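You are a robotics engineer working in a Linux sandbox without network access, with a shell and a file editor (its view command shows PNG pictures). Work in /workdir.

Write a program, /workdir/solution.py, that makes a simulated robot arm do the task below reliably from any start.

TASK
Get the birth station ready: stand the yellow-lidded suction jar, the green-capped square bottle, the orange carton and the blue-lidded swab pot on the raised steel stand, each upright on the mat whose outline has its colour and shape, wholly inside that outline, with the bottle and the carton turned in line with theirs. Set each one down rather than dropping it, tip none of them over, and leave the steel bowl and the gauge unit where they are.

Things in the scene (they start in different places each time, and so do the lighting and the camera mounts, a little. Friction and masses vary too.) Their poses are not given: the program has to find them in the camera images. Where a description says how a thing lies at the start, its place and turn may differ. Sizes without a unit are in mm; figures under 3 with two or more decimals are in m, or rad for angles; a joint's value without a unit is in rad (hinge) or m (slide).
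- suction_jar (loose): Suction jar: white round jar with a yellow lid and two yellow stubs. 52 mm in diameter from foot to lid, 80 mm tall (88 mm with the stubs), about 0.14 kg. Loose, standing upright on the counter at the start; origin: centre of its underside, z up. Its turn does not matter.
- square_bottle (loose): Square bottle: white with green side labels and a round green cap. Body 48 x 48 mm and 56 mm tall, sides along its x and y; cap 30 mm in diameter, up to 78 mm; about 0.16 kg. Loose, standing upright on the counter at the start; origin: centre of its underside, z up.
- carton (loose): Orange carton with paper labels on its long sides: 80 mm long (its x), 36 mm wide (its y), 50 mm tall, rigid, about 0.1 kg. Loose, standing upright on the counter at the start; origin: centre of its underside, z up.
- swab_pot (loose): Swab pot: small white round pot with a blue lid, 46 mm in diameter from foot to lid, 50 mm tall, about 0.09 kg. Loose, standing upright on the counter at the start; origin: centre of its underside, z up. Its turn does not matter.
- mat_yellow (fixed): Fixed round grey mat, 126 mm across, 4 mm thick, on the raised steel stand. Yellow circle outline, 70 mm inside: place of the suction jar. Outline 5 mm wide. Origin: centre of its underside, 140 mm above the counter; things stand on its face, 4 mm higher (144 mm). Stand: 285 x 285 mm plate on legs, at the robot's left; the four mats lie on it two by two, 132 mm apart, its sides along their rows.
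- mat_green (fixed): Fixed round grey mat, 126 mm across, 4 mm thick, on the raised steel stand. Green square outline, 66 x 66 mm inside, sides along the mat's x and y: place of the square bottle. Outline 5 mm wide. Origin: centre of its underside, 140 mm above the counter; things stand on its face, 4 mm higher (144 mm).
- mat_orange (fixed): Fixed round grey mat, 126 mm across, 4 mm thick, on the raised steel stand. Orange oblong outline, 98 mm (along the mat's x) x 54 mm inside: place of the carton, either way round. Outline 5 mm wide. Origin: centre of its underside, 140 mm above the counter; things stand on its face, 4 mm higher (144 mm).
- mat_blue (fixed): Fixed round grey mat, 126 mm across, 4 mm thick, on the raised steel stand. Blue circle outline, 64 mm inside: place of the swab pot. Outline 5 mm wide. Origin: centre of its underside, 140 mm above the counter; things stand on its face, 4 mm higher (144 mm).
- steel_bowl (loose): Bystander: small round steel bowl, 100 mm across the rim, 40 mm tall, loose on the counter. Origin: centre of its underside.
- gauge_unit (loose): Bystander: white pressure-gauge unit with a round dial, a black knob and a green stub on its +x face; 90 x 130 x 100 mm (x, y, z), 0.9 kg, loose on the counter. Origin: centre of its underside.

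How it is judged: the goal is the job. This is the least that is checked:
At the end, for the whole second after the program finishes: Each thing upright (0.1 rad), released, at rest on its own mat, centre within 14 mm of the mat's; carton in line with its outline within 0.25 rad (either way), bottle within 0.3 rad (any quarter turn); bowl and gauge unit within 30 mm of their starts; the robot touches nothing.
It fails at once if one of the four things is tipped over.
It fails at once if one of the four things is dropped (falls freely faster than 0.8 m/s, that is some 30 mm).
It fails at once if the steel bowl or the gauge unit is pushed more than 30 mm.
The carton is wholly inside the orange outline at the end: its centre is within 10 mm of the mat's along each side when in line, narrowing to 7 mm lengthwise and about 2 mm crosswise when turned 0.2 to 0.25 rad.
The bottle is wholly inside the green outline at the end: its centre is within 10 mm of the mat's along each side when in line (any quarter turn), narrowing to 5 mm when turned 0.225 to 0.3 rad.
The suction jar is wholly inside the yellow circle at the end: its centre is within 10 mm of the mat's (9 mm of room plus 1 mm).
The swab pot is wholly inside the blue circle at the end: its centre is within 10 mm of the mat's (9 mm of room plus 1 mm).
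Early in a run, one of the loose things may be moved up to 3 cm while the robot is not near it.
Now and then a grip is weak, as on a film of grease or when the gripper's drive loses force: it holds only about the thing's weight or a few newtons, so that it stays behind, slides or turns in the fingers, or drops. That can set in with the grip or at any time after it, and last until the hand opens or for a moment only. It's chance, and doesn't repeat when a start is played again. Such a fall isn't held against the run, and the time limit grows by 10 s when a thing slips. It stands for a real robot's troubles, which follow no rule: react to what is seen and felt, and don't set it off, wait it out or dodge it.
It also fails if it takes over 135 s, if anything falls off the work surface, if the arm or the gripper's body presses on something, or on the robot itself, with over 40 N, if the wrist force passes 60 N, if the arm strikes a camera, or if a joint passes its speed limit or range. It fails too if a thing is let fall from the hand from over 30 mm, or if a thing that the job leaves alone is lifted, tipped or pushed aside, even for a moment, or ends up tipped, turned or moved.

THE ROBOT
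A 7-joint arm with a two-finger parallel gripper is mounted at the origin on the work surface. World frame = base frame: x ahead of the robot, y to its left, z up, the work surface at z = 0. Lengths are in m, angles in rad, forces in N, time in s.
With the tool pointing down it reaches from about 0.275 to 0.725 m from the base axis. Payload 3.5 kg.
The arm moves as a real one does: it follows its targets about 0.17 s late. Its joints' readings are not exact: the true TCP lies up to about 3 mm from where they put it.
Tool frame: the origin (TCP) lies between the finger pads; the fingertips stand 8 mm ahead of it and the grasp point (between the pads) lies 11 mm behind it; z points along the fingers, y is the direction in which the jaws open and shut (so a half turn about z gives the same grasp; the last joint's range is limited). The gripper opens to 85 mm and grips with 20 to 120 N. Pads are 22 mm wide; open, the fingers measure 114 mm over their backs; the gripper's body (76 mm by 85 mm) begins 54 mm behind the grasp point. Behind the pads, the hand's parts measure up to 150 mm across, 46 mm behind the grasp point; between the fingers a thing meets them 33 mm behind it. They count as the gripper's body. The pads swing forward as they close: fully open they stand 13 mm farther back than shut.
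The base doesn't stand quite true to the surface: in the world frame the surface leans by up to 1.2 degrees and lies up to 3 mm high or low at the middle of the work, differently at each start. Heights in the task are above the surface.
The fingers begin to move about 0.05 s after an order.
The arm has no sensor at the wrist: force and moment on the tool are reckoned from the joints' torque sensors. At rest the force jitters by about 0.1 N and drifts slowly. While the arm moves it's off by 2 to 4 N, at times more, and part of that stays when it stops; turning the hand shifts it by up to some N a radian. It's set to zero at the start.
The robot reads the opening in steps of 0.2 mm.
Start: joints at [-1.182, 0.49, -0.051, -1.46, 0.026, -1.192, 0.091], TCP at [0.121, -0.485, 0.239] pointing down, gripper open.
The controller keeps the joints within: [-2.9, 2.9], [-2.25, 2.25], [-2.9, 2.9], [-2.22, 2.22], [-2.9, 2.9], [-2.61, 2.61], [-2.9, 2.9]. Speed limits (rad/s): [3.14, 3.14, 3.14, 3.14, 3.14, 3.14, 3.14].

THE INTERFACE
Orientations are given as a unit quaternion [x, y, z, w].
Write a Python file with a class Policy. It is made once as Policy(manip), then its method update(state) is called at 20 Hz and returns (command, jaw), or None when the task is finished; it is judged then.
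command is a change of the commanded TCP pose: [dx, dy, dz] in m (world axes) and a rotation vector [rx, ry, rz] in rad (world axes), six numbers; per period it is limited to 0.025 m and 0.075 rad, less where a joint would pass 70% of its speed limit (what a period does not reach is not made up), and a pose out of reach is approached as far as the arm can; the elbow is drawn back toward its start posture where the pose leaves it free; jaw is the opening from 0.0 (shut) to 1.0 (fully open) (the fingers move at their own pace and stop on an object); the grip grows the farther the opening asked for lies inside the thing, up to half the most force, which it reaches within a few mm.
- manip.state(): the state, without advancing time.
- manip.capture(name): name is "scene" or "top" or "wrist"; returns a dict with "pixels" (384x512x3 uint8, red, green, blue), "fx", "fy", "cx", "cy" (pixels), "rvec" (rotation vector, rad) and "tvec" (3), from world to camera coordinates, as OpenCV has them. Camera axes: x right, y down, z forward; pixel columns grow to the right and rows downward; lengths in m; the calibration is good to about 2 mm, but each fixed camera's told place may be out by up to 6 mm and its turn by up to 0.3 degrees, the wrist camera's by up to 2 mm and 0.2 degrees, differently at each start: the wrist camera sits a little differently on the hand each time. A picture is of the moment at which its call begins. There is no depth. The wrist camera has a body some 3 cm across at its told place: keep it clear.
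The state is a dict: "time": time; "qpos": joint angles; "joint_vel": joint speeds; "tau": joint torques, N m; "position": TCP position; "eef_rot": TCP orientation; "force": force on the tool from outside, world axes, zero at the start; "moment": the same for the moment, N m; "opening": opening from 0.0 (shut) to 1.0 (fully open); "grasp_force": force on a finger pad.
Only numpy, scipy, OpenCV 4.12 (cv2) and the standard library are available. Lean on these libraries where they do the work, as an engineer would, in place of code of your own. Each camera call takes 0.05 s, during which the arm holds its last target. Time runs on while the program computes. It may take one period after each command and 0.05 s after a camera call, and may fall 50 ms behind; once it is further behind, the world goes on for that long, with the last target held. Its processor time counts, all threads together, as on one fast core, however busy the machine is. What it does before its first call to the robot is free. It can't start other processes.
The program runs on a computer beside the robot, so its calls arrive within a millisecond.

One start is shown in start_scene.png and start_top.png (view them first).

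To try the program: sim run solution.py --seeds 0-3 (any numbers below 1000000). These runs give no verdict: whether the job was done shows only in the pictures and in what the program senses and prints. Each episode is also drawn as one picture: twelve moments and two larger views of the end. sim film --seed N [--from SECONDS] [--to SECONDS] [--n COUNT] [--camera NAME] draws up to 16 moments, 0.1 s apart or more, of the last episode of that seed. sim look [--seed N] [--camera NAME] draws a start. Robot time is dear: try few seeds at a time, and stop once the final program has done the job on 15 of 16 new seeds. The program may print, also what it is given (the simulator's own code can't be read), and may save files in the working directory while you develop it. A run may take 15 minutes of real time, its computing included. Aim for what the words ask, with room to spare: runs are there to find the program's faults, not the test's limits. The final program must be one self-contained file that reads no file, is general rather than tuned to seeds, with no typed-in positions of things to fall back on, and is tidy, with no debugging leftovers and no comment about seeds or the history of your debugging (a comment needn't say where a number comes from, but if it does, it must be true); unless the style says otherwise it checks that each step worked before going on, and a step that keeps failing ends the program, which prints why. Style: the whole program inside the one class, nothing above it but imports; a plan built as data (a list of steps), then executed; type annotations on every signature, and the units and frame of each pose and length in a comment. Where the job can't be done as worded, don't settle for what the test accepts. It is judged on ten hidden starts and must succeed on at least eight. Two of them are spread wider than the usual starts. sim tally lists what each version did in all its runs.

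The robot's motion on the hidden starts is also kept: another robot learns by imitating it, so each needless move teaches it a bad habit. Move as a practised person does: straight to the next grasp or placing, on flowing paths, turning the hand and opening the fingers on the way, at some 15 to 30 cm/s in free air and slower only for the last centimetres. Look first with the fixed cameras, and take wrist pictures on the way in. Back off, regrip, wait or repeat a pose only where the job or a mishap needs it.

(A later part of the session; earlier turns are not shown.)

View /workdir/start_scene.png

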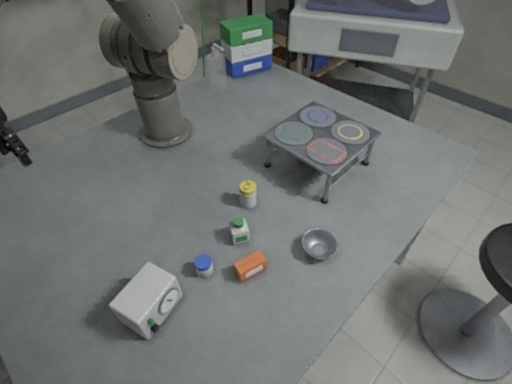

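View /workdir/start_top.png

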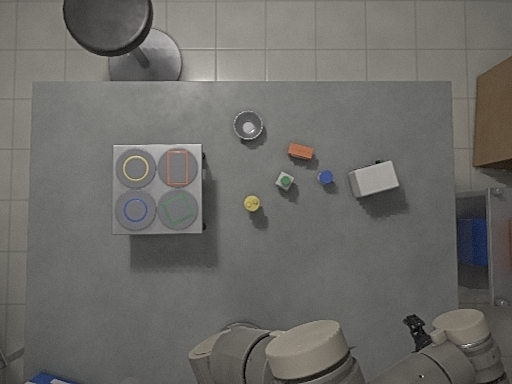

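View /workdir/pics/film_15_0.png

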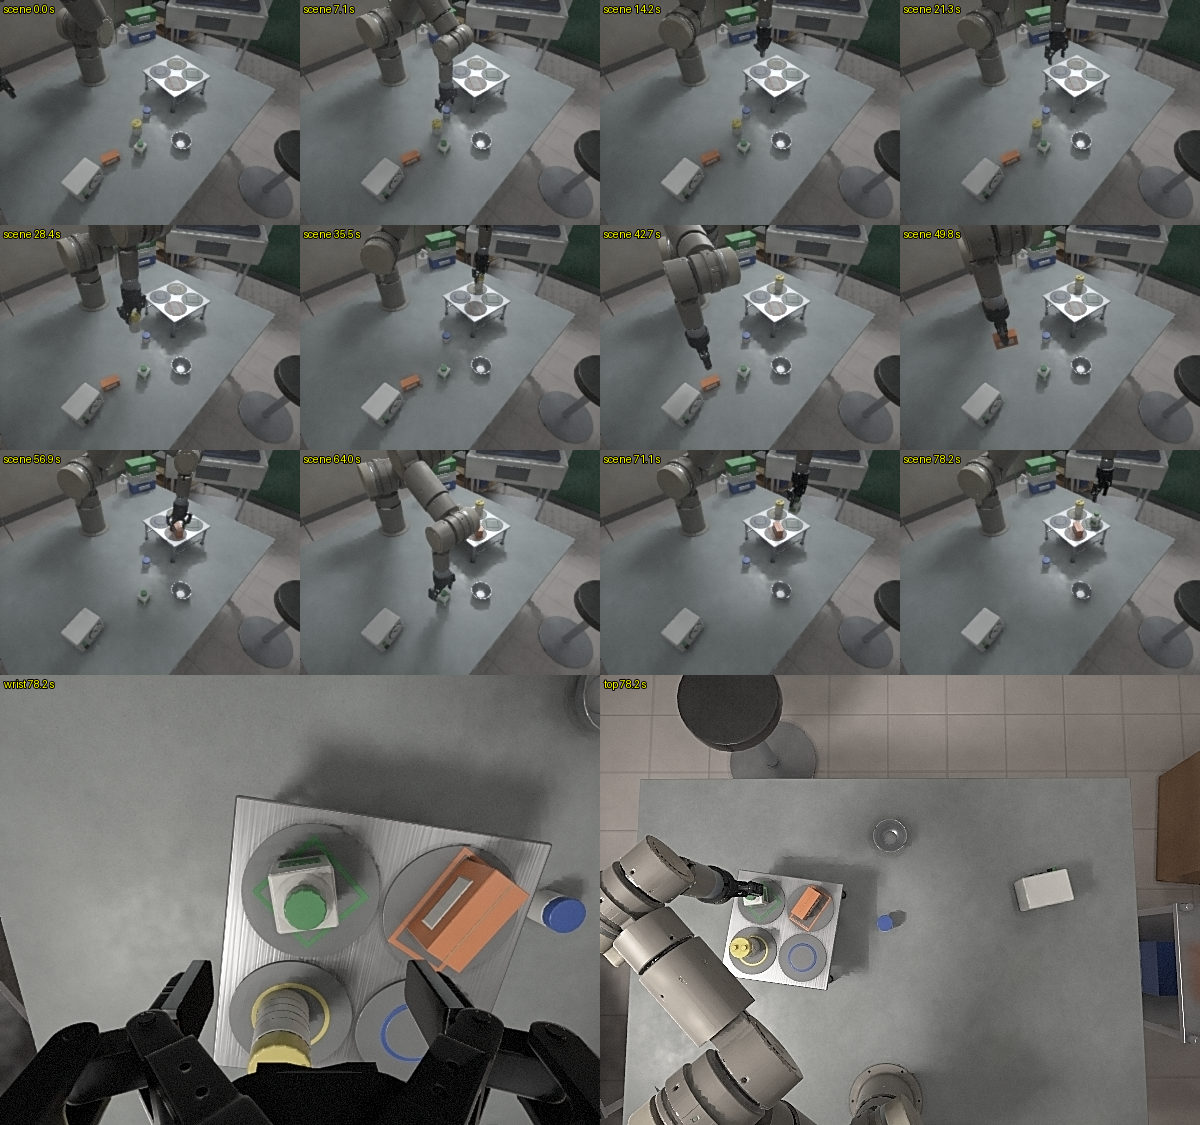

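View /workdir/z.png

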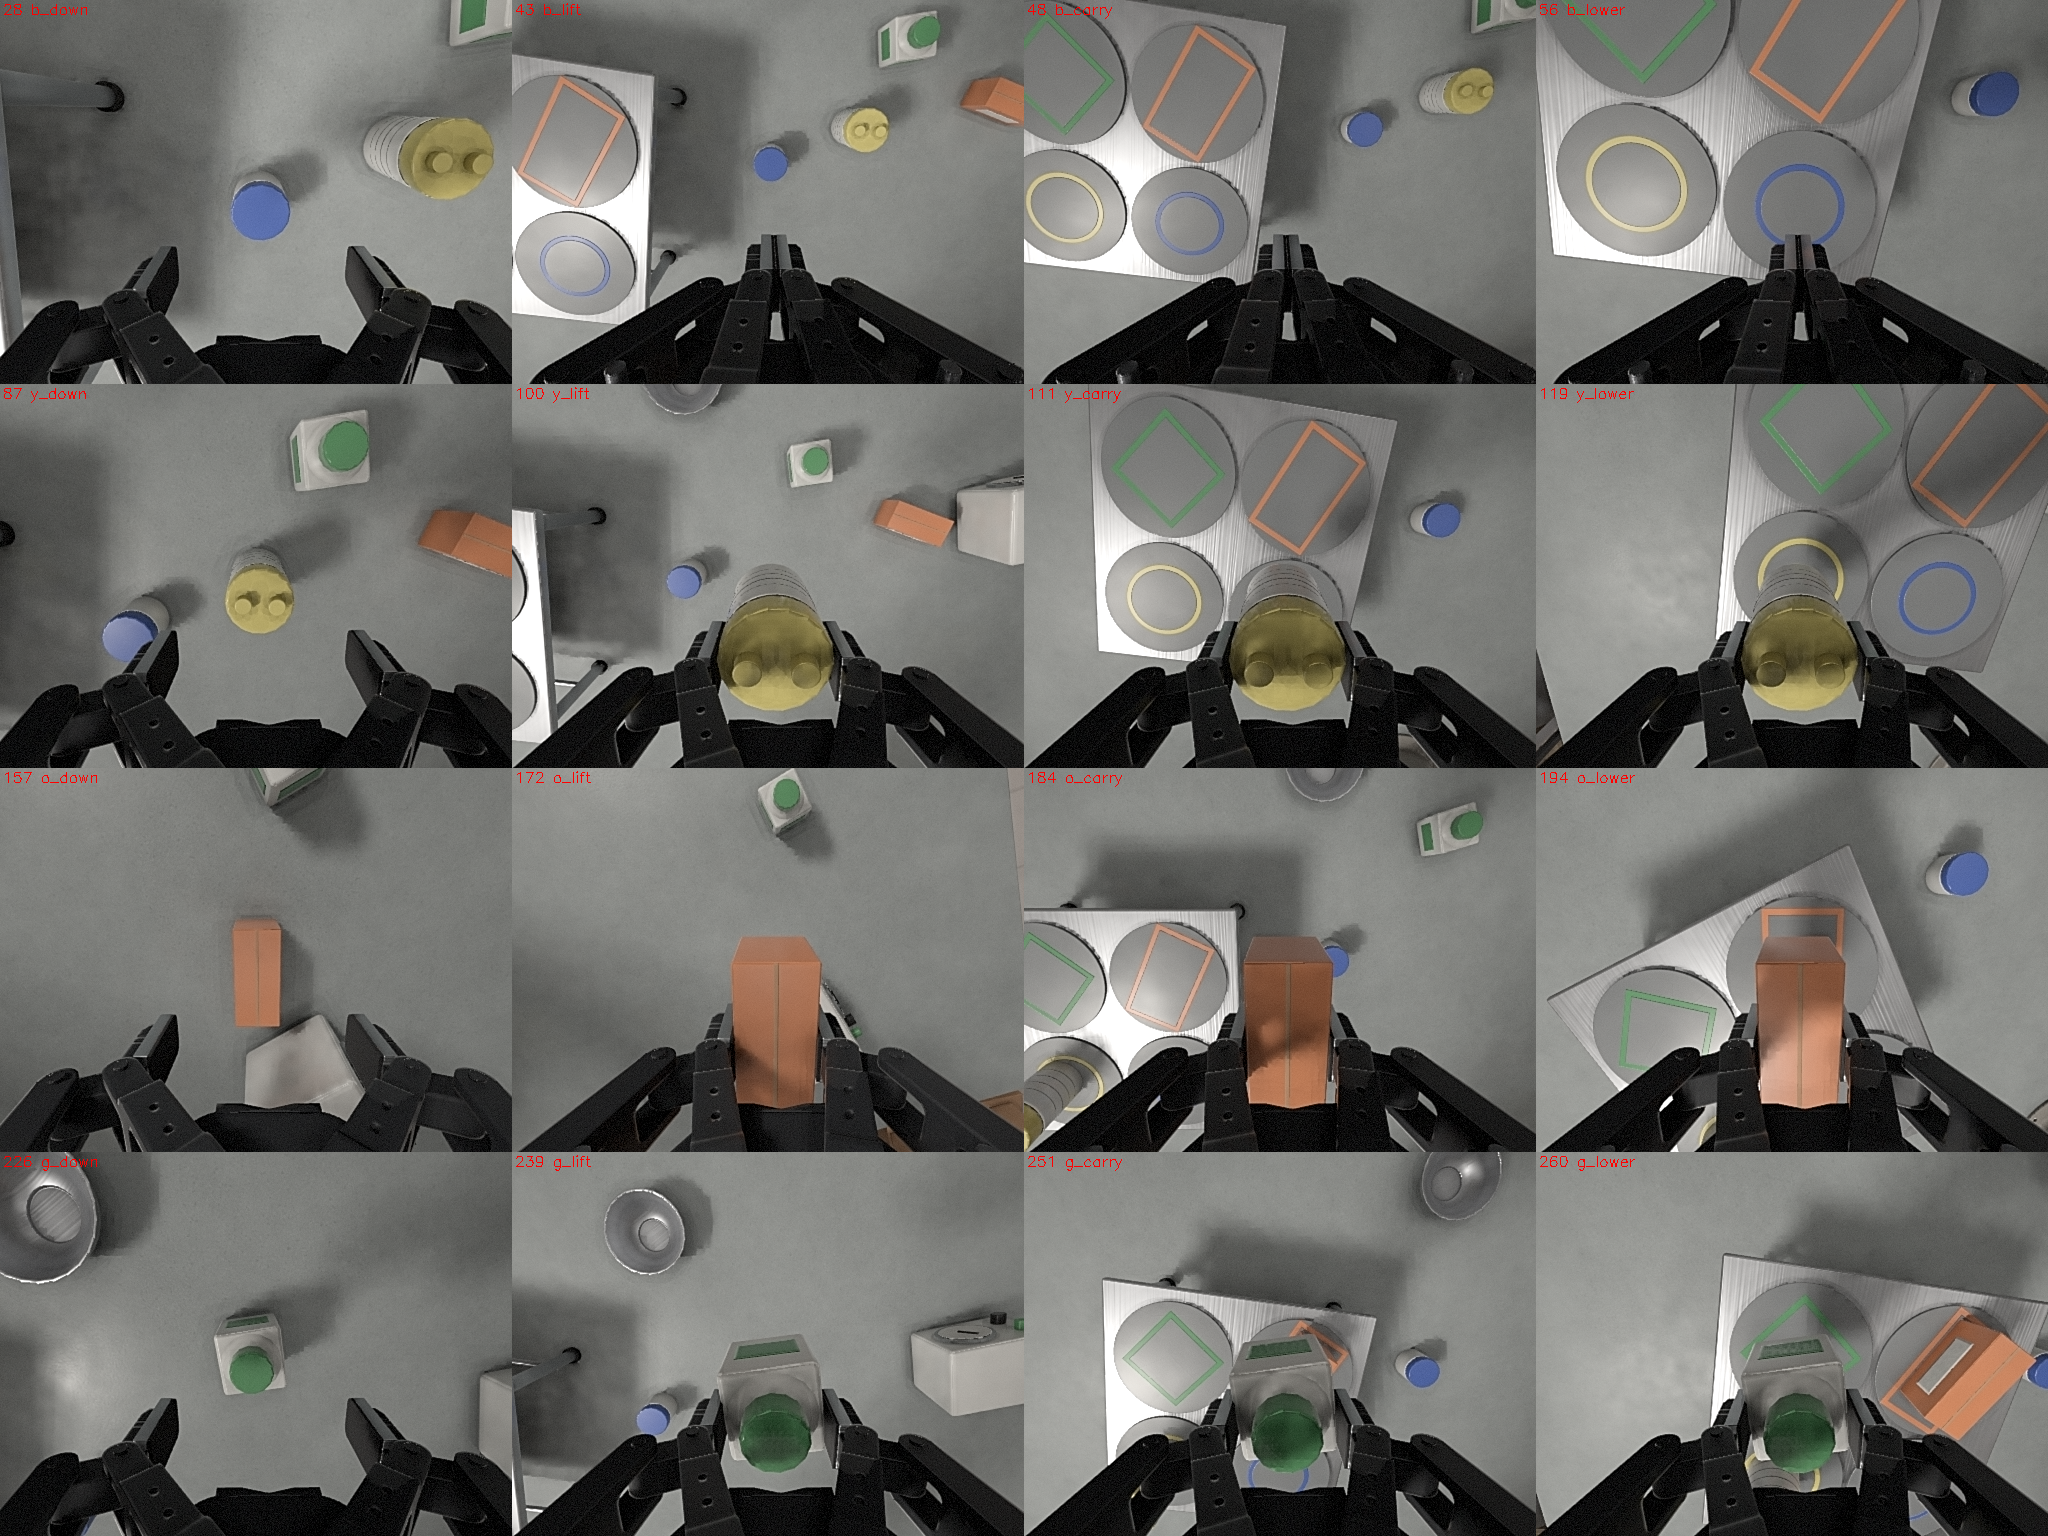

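```bash
cd /workdir; cat > kin.py <<'E'
import pickle,numpy as np
from scipy.optimize import least_squares
from scipy.spatial.transform import Rotation as Ro
log=pickle.load(open('data/p2.pkl','rb'))
np.set_printoptions(precision=4,suppress=True,linewidth=200)
Q=np.array([l[1]['qpos'] for l in log]);P=np.array([l[1]['position'] for l in log]);R=Ro.from_quat([l[1]['eef_rot'] for l in log])
print(Q.min(0),Q.max(0))
import itertools
best=[]
for sg in itertools.product((1,-1),repeat=5):
    s=(1,1)+sg; r=Ro.identity(len(Q[::40]))
    for i,a in enumerate('zyzyzyz'): r=r*Ro.from_euler(a,s[i]*Q[::40,i])
    d=r.inv()*R[::40]; best.append(((d*d[0].inv()).magnitude().max(),s,d[0].as_rotvec()))
best.sort(key=lambda x:x[0]); print(best[:2]); s=best[0][1]
r=Ro.identity(len(Q)); A=[np.tile(np.eye(3)[:,2:],(len(Q),1,1))]
for i,a in enumerate('zyzyzyz'):
    r=r*Ro.from_euler(a,s[i]*Q[:,i])
    if i in(1,3,5): A.append(r.as_matrix()[:,:,2:])
A=np.concatenate(A,2).reshape(-1,4); x=np.linalg.lstsq(A,P.ravel(),rcond=None)[0]; print(x,np.abs(A@x-P.ravel()).max())
T=np.array([l[1]['time'] for l in log]); C=np.array([l[2] for l in log])
for t in 'byog':
  for tag in ('close','touch','open'):
    L=[l for l in log if l[0]==t+'_'+tag]
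    if t!='b':
      print(t,tag); 
      for l in (L[3:14] if tag=='close' else L[-16:] if tag=='touch' else L[:6]): print('  ',round(l[1]['time'],2),(l[1]['position']-l[2])*1000,round(l[1]['position'][2]*1000,1),l[1]['force'].round(1),round(l[1]['opening']*85,1),round(l[1]['grasp_force'],1))
for l in log[::25]: print(l[0],((Ro.from_quat(l[1]['eef_rot'])*Ro.from_quat(l[3]).inv()).as_rotvec()),round(l[1]['grasp_force']))
E
python3 kin.py
```

```text
[-1.1815  0.2533 -0.1227 -1.8677 -0.2842 -1.7555 -1.5565] [ 0.7589  1.0359  0.377  -0.5571  0.0598 -0.6386  1.0823]
[(np.float64(7.132906351398126e-16), (1, 1, 1, -1, 1, -1, 1), array([-0.    , -0.    ,  3.1416])), (np.float64(0.5145600615756212), (1, 1, -1, -1, -1, -1, 1), array([-0.0005, -0.0055, -3.0355]))]
[2.8167 0.4862 0.2798 2.9011] 0.075957636720452
y close
   25.8 [-0.862  -1.0144  4.2639] 55.3 [-7.9 -3.5  1.5] 72.8 0.0
   25.85 [-0.8829 -1.0169  4.2103] 55.2 [-8.  -3.5  1.4] 66.0 0.0
   25.9 [-0.9031 -1.0237  4.1578] 55.2 [-7.9 -3.5  1.3] 58.7 0.0
   25.95 [-0.876  -1.0049  4.1284] 55.1 [-7.5 -4.  15.1] 51.3 10.6
   26.0 [-0.1845 -1.1885  4.808 ] 55.8 [-8.4 -2.8  2.6] 50.6 62.4
   26.05 [-0.2061 -1.2616  4.5035] 55.5 [-6.8 -2.1 10.2] 50.6 63.2
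   26.1 [-0.3014 -1.3071  4.5036] 55.5 [-7.5 -2.5 10. ] 50.6 63.1
   26.15 [-0.31   -1.3143  4.5035] 55.5 [-7.6 -2.3  9. ] 50.6 63.3
   26.2 [-0.2851 -1.3164  4.4953] 55.5 [-8.4 -2.3 10.9] 50.6 63.2
   26.25 [-0.2807 -1.3206  4.4941] 55.5 [-8.6 -2.1 11.2] 50.6 63.3
   26.3 [-0.2832 -1.3247  4.488 ] 55.5 [-8.5 -2.  11.7] 50.6 63.4
y touch
   34.8 [-0.8947 -1.022   6.6616] 209.5 [-7.4 -3.4  0. ] 50.6 62.5
   34.85 [-0.8944 -1.0212  6.6733] 208.9 [-7.5 -3.4 -0.3] 50.6 62.5
   34.9 [-0.8973 -1.0238  6.6776] 208.3 [-7.5 -3.4 -0.7] 50.6 62.5
   34.95 [-0.9029 -1.0287  6.6745] 207.7 [-6.8 -3.3 -1.3] 50.6 62.5
   35.0 [-0.91   -1.0339  6.672 ] 207.1 [-7.1 -2.6 -1.6] 50.6 62.5
   35.05 [-0.9128 -1.038   6.6695] 206.5 [-7.1 -2.8 -1.5] 50.6 62.5
   35.1 [-0.9133 -1.0393  6.6677] 205.9 [-6.6 -2.8 -1.7] 50.6 62.5
   35.15 [-0.9127 -1.0385  6.668 ] 205.3 [-7.  -3.1 -2.6] 50.6 62.5
   35.2 [-0.9253 -1.0657  6.1284] 204.7 [-10.6  -3.6   9.8] 50.6 63.9
   35.25 [-0.6309 -0.9214  6.1212] 204.7 [-10.   -4.1   7.3] 50.6 63.2
   35.3 [-0.4982 -0.8998  6.0936] 204.7 [-11.4  -4.6  10.9] 50.6 63.5
   35.35 [-0.4089 -0.8875  6.0796] 204.7 [-11.6  -4.8  13.3] 50.6 63.7
   35.4 [-0.3485 -0.877   6.0687] 204.7 [-11.9  -5.2  14.2] 50.6 63.8
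   35.45 [-0.3394 -0.8788  6.0623] 204.7 [-12.2  -5.2  15.1] 50.6 63.9
   35.5 [-0.343  -0.882   6.0551] 204.7 [-12.2  -5.3  16. ] 50.6 64.0
   35.55 [-0.3496 -0.8864  6.0514] 204.7 [-12.2  -5.2  16.5] 50.6 64.0
y open
   35.6 [-0.3539 -0.894   6.0462] 204.6 [-12.2  -5.2  17. ] 50.6 64.1
   35.7 [-0.3638 -0.9039  6.0382] 204.6 [-11.9  -4.8  17.9] 50.6 64.2
   35.75 [-0.904  -1.1693  4.6393] 203.2 [-8.  -4.3 -0.7] 56.3 0.0
   35.8 [-1.1042 -1.1574  3.8464] 202.4 [-8.9 -4.6 -0.5] 63.5 0.0
   35.85 [-0.9265 -1.062   4.0955] 202.7 [-9.3 -4.3  0.5] 70.5 0.0
   35.9 [-1.0758 -1.2322  3.8851] 202.5 [-9.1 -4.4  0.6] 77.2 0.0
o close
   45.8 [-1.4989 -1.0084  3.9017] 22.9 [ -7.  -10.6   0.4] 72.8 0.0
   45.85 [-1.5564 -0.9179  3.8219] 22.8 [ -6.8 -10.    0.4] 66.0 0.0
   45.9 [-1.6274 -0.8391  3.7487] 22.7 [ -6.7 -10.    0.5] 58.7 0.0
   45.95 [-1.6059 -0.8116  3.7135] 22.7 [ -6.7 -10.   -0.1] 51.3 0.0
   46.0 [-1.4087 -0.8899  3.8163] 22.8 [-7.  -9.8 -0.4] 43.7 0.0
   46.05 [-1.0922 -1.0544  3.9925] 23.0 [ -5.3 -11.    0.4] 35.9 0.9
   46.1 [-0.6578 -1.3068  4.6542] 23.7 [ -7.4 -10.1   0.6] 35.2 60.7
   46.15 [-0.8193 -1.1452  4.2098] 23.2 [-7.5 -9.7  7.2] 35.2 61.9
   46.2 [-0.9059 -1.0642  4.2066] 23.2 [ -7.  -11.1   0.7] 35.2 60.8
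   46.25 [-0.8482 -1.0896  4.2158] 23.2 [ -6.7 -10.9   1.2] 35.2 61.0
   46.3 [-0.8441 -1.0889  4.211 ] 23.2 [ -6.7 -10.8   2.7] 35.2 61.0
o touch
   55.85 [-0.8372 -1.0303  6.974 ] 177.2 [-5.7 -0.7 -1. ] 35.2 60.7
   55.9 [-0.788  -1.0076  7.159 ] 176.8 [-5.6 -0.3 -1.4] 35.2 60.7
   55.95 [-0.7368 -0.9858  7.3481] 176.3 [-6.1 -0.9 -1.5] 35.2 60.7
   56.0 [-0.6846 -0.9582  7.5376] 175.9 [-5.6 -0.8 -1.1] 35.2 60.7
   56.05 [-0.6328 -0.9344  7.7338] 175.5 [-5.6 -0.8 -1.4] 35.2 60.7
   56.1 [-0.5623 -0.9189  7.8905] 175.1 [-5.5 -1.2 -1.7] 35.2 60.7
   56.15 [-0.5695 -0.9228  7.7753] 174.4 [-5.8 -1.5 -1.9] 35.2 60.7
   56.2 [-0.687  -0.9551  7.473 ] 173.5 [-6.2 -1.6 -2.9] 35.2 60.7
   56.25 [-0.5529 -0.9955  7.1015] 173.1 [-7.7 -1.   6.3] 35.2 61.8
   56.3 [-0.4474 -1.0095  7.0164] 173.0 [-8.4 -1.6 11.9] 35.2 62.2
   56.35 [-0.2925 -1.0041  6.9832] 173.0 [-9.1 -0.9 13.9] 35.2 62.7
   56.4 [-0.1119 -0.9808  6.9347] 172.9 [-9.4 -1.3 18.5] 35.2 63.0
   56.45 [ 0.0171 -0.9518  6.9234] 172.9 [-9.7 -1.2 19.6] 35.2 63.1
   56.5 [ 0.1031 -0.9427  6.9037] 172.9 [-9.6 -1.3 21.9] 35.2 63.4
   56.55 [ 0.2574 -0.9979  6.7875] 172.8 [-8.5 -1.2 24.4] 35.2 63.9
   56.6 [ 0.2677 -0.9997  6.7867] 172.8 [-10.   -0.5  23.7] 35.2 63.8
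o open
   56.65 [ 0.2885 -1.0022  6.76  ] 172.8 [-10.6  -1.   27.1] 35.2 64.0
   56.75 [ 0.3088 -1.015   6.7343] 172.7 [-11.3  -0.7  29.4] 35.2 64.4
   56.8 [-0.1582 -0.9798  4.7546] 170.8 [-6.1 -1.   0.1] 41.1 0.0
   56.85 [-1.295  -1.114   3.1665] 169.2 [-6.4 -1.5 -1. ] 48.3 0.0
   56.9 [-0.9443 -0.999   4.1021] 170.1 [-6.1 -1.4  1.3] 55.7 0.0
   56.95 [-0.7667 -1.1027  4.0734] 170.1 [-5.3 -0.8  1.1] 62.9 0.0
g close
   64.75 [-1.2378 -1.0111  4.0116] 43.0 [-8.1 -3.4  1.3] 72.8 0.0
   64.8 [-1.3074 -0.9785  3.9381] 42.9 [-8.3 -3.4  1.3] 66.0 0.0
   64.85 [-1.3769 -0.9532  3.8751] 42.9 [-8.4 -3.5  1.2] 58.7 0.0
   64.9 [-1.4262 -0.8246  3.8117] 42.8 [-8.6 -2.   1. ] 51.3 0.1
   64.95 [-0.5994 -1.1441  4.8958] 43.9 [-6.9 -2.5  0.5] 48.5 58.6
   65.0 [-0.9143 -1.2004  4.3672] 43.4 [-9.2 -2.7 13.3] 48.5 59.8
   65.05 [-1.0219 -1.1865  4.432 ] 43.4 [-7.5 -4.3  5.2] 48.5 59.2
   65.1 [-1.0284 -1.1837  4.43  ] 43.4 [-7.3 -4.3  3.6] 48.5 59.2
   65.15 [-1.0286 -1.1837  4.4295] 43.4 [-7.2 -4.4  4.5] 48.5 59.2
   65.2 [-1.0313 -1.1825  4.4341] 43.4 [-6.9 -4.5  3.9] 48.5 59.2
   65.25 [-1.0234 -1.1826  4.4262] 43.4 [-7.8 -4.2  5. ] 48.5 59.2
g touch
   74.2 [-0.9051 -1.0418  6.6584] 197.5 [-8.8 -4.3 -0.2] 48.5 58.7
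   74.25 [-0.9031 -1.0409  6.6694] 196.9 [-9.  -3.8 -0.8] 48.5 58.7
   74.3 [-0.9081 -1.0428  6.6725] 196.3 [-8.3 -3.6 -0.8] 48.5 58.7
   74.35 [-0.9162 -1.0422  6.6675] 195.7 [-8.7 -4.  -1. ] 48.5 58.7
   74.4 [-0.9165 -1.0441  6.6681] 195.1 [-8.8 -4.1 -0.9] 48.5 58.7
   74.45 [-0.9195 -1.0437  6.6671] 194.5 [-8.6 -3.8 -0.7] 48.5 58.7
   74.5 [-0.9176 -1.0443  6.6702] 193.9 [-8.9 -3.2  0.2] 48.5 58.7
   74.55 [-0.9184 -1.0464  6.6689] 193.3 [-9.1 -2.9  0.6] 48.5 58.7
   74.6 [-0.7741 -1.0357  6.3898] 193.0 [-9.1 -3.3  4.5] 48.5 59.1
   74.65 [-0.664  -1.0279  6.3523] 193.0 [-10.7  -4.1   9.9] 48.5 59.5
   74.7 [-0.566  -1.0146  6.3349] 192.9 [-11.4  -4.1  12.2] 48.5 59.6
   74.75 [-0.4757 -1.0066  6.3237] 192.9 [-12.2  -4.3  13.7] 48.5 59.8
   74.8 [-0.4085 -1.001   6.3167] 192.9 [-12.5  -3.9  14.3] 48.5 59.9
   74.85 [-0.3892 -0.9981  6.3134] 192.9 [-12.5  -3.9  15.1] 48.5 59.9
   74.9 [-0.3892 -0.9982  6.3091] 192.9 [-12.4  -3.7  15.4] 48.5 60.0
   74.95 [-0.39   -1.0017  6.3059] 192.9 [-12.4  -3.8  15.8] 48.5 60.0
g open
   75.0 [-0.3906 -1.0018  6.3021] 192.9 [-12.2  -3.5  16.2] 48.5 60.0
   75.1 [-0.3961 -1.0042  6.2944] 192.9 [-11.9  -3.2  16.7] 48.5 60.1
   75.15 [-0.7476 -1.0064  4.9405] 191.5 [-7.1 -3.3  0.2] 54.2 0.0
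   75.2 [-1.1385 -1.0708  3.7897] 190.4 [-8.  -3.5 -0.3] 61.4 0.0
   75.25 [-0.9287 -1.025   3.9629] 190.6 [-7.8 -3.2  0.4] 68.4 0.0
   75.3 [-0.9589 -1.1375  3.942 ] 190.5 [-8.1 -3.2  0.3] 75.3 0.0
b_hover [ 0.      0.     -0.0005] 0
b_hover [-0.0078 -0.0031 -0.0777] 0
b_hover [-0.005  -0.0075 -0.0977] 0
b_hover [-0.0007 -0.0073 -0.0271] 0
b_down [-0.0003 -0.0084 -0.0011] 0
b_down [-0.0008 -0.0066 -0.0012] 0
b_lift [-0.0009 -0.0047 -0.0013] 6
b_lift [ 0.0011 -0.0114 -0.0018] 0
b_carry [-0.0003 -0.0088 -0.0021] 0
b_lower [-0.0008 -0.0084 -0.0015] 0
b_touch [-0.0011 -0.0074 -0.0012] 0
b_touch [-0.0006 -0.0081 -0.0012] 0
b_open [-0.0029 -0.0092 -0.0009] 19
b_up [ 0.0015 -0.0101 -0.0019] 0
y_hover [-0.0004 -0.0083  0.0001] 0
y_hover [-0.0001 -0.0074 -0.0013] 0
y_down [-0.0011 -0.0082 -0.0006] 0
y_close [-0.0004 -0.0083 -0.0015] 0
y_lift [-0.0009 -0.0081 -0.0014] 62
y_carry [-0.0007 -0.0089 -0.0015] 62
y_carry [-0.0009 -0.0086 -0.0033] 62
y_carry [-0.0006 -0.0087 -0.0038] 62
y_lower [-0.0013 -0.0076 -0.0012] 62
y_touch [-0.0006 -0.0081 -0.0012] 62
y_open [-0.0015 -0.0072 -0.0012] 0
o_hover [-0.001  -0.0087 -0.0178] 0
o_hover [ 0.0018 -0.0086 -0.0762] 0
o_hover [ 0.0068 -0.0073 -0.0797] 0
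o_hover [ 0.0076 -0.0031 -0.0179] 0
o_down [ 0.0083 -0.0017 -0.0012] 0
o_close [ 0.0061 -0.0027 -0.0004] 0
o_lift [ 0.01    0.0005 -0.0013] 61
o_lift [ 0.0084 -0.0058  0.0006] 61
o_carry [ 0.0053 -0.0054  0.1187] 61
o_carry [-0.0016 -0.0101  0.1581] 61
o_lower [-0.0041 -0.0071  0.0028] 61
o_lower [-0.0053 -0.0063 -0.0013] 61
o_touch [-0.0045 -0.0076 -0.0013] 61
o_up [-0.0052 -0.006  -0.0013] 0
g_hover [-0.0052 -0.0061 -0.0322] 0
g_hover [-0.0026 -0.0075 -0.0663] 0
g_hover [-0.0006 -0.0084 -0.0007] 0
g_down [-0.0002 -0.0081 -0.0013] 0
g_close [-0.001  -0.0082 -0.0015] 59
g_lift [ 0.0022 -0.0069 -0.0014] 59
g_carry [-0.0009 -0.0079 -0.0018] 59
g_carry [-0.002  -0.0086 -0.0047] 59
g_carry [-0.0003 -0.008  -0.0006] 59
g_lower [-0.0012 -0.0073 -0.0012] 59
g_touch [-0.0006 -0.0081 -0.0013] 59
g_up [-0.0009 -0.0076 -0.0011] 0
```

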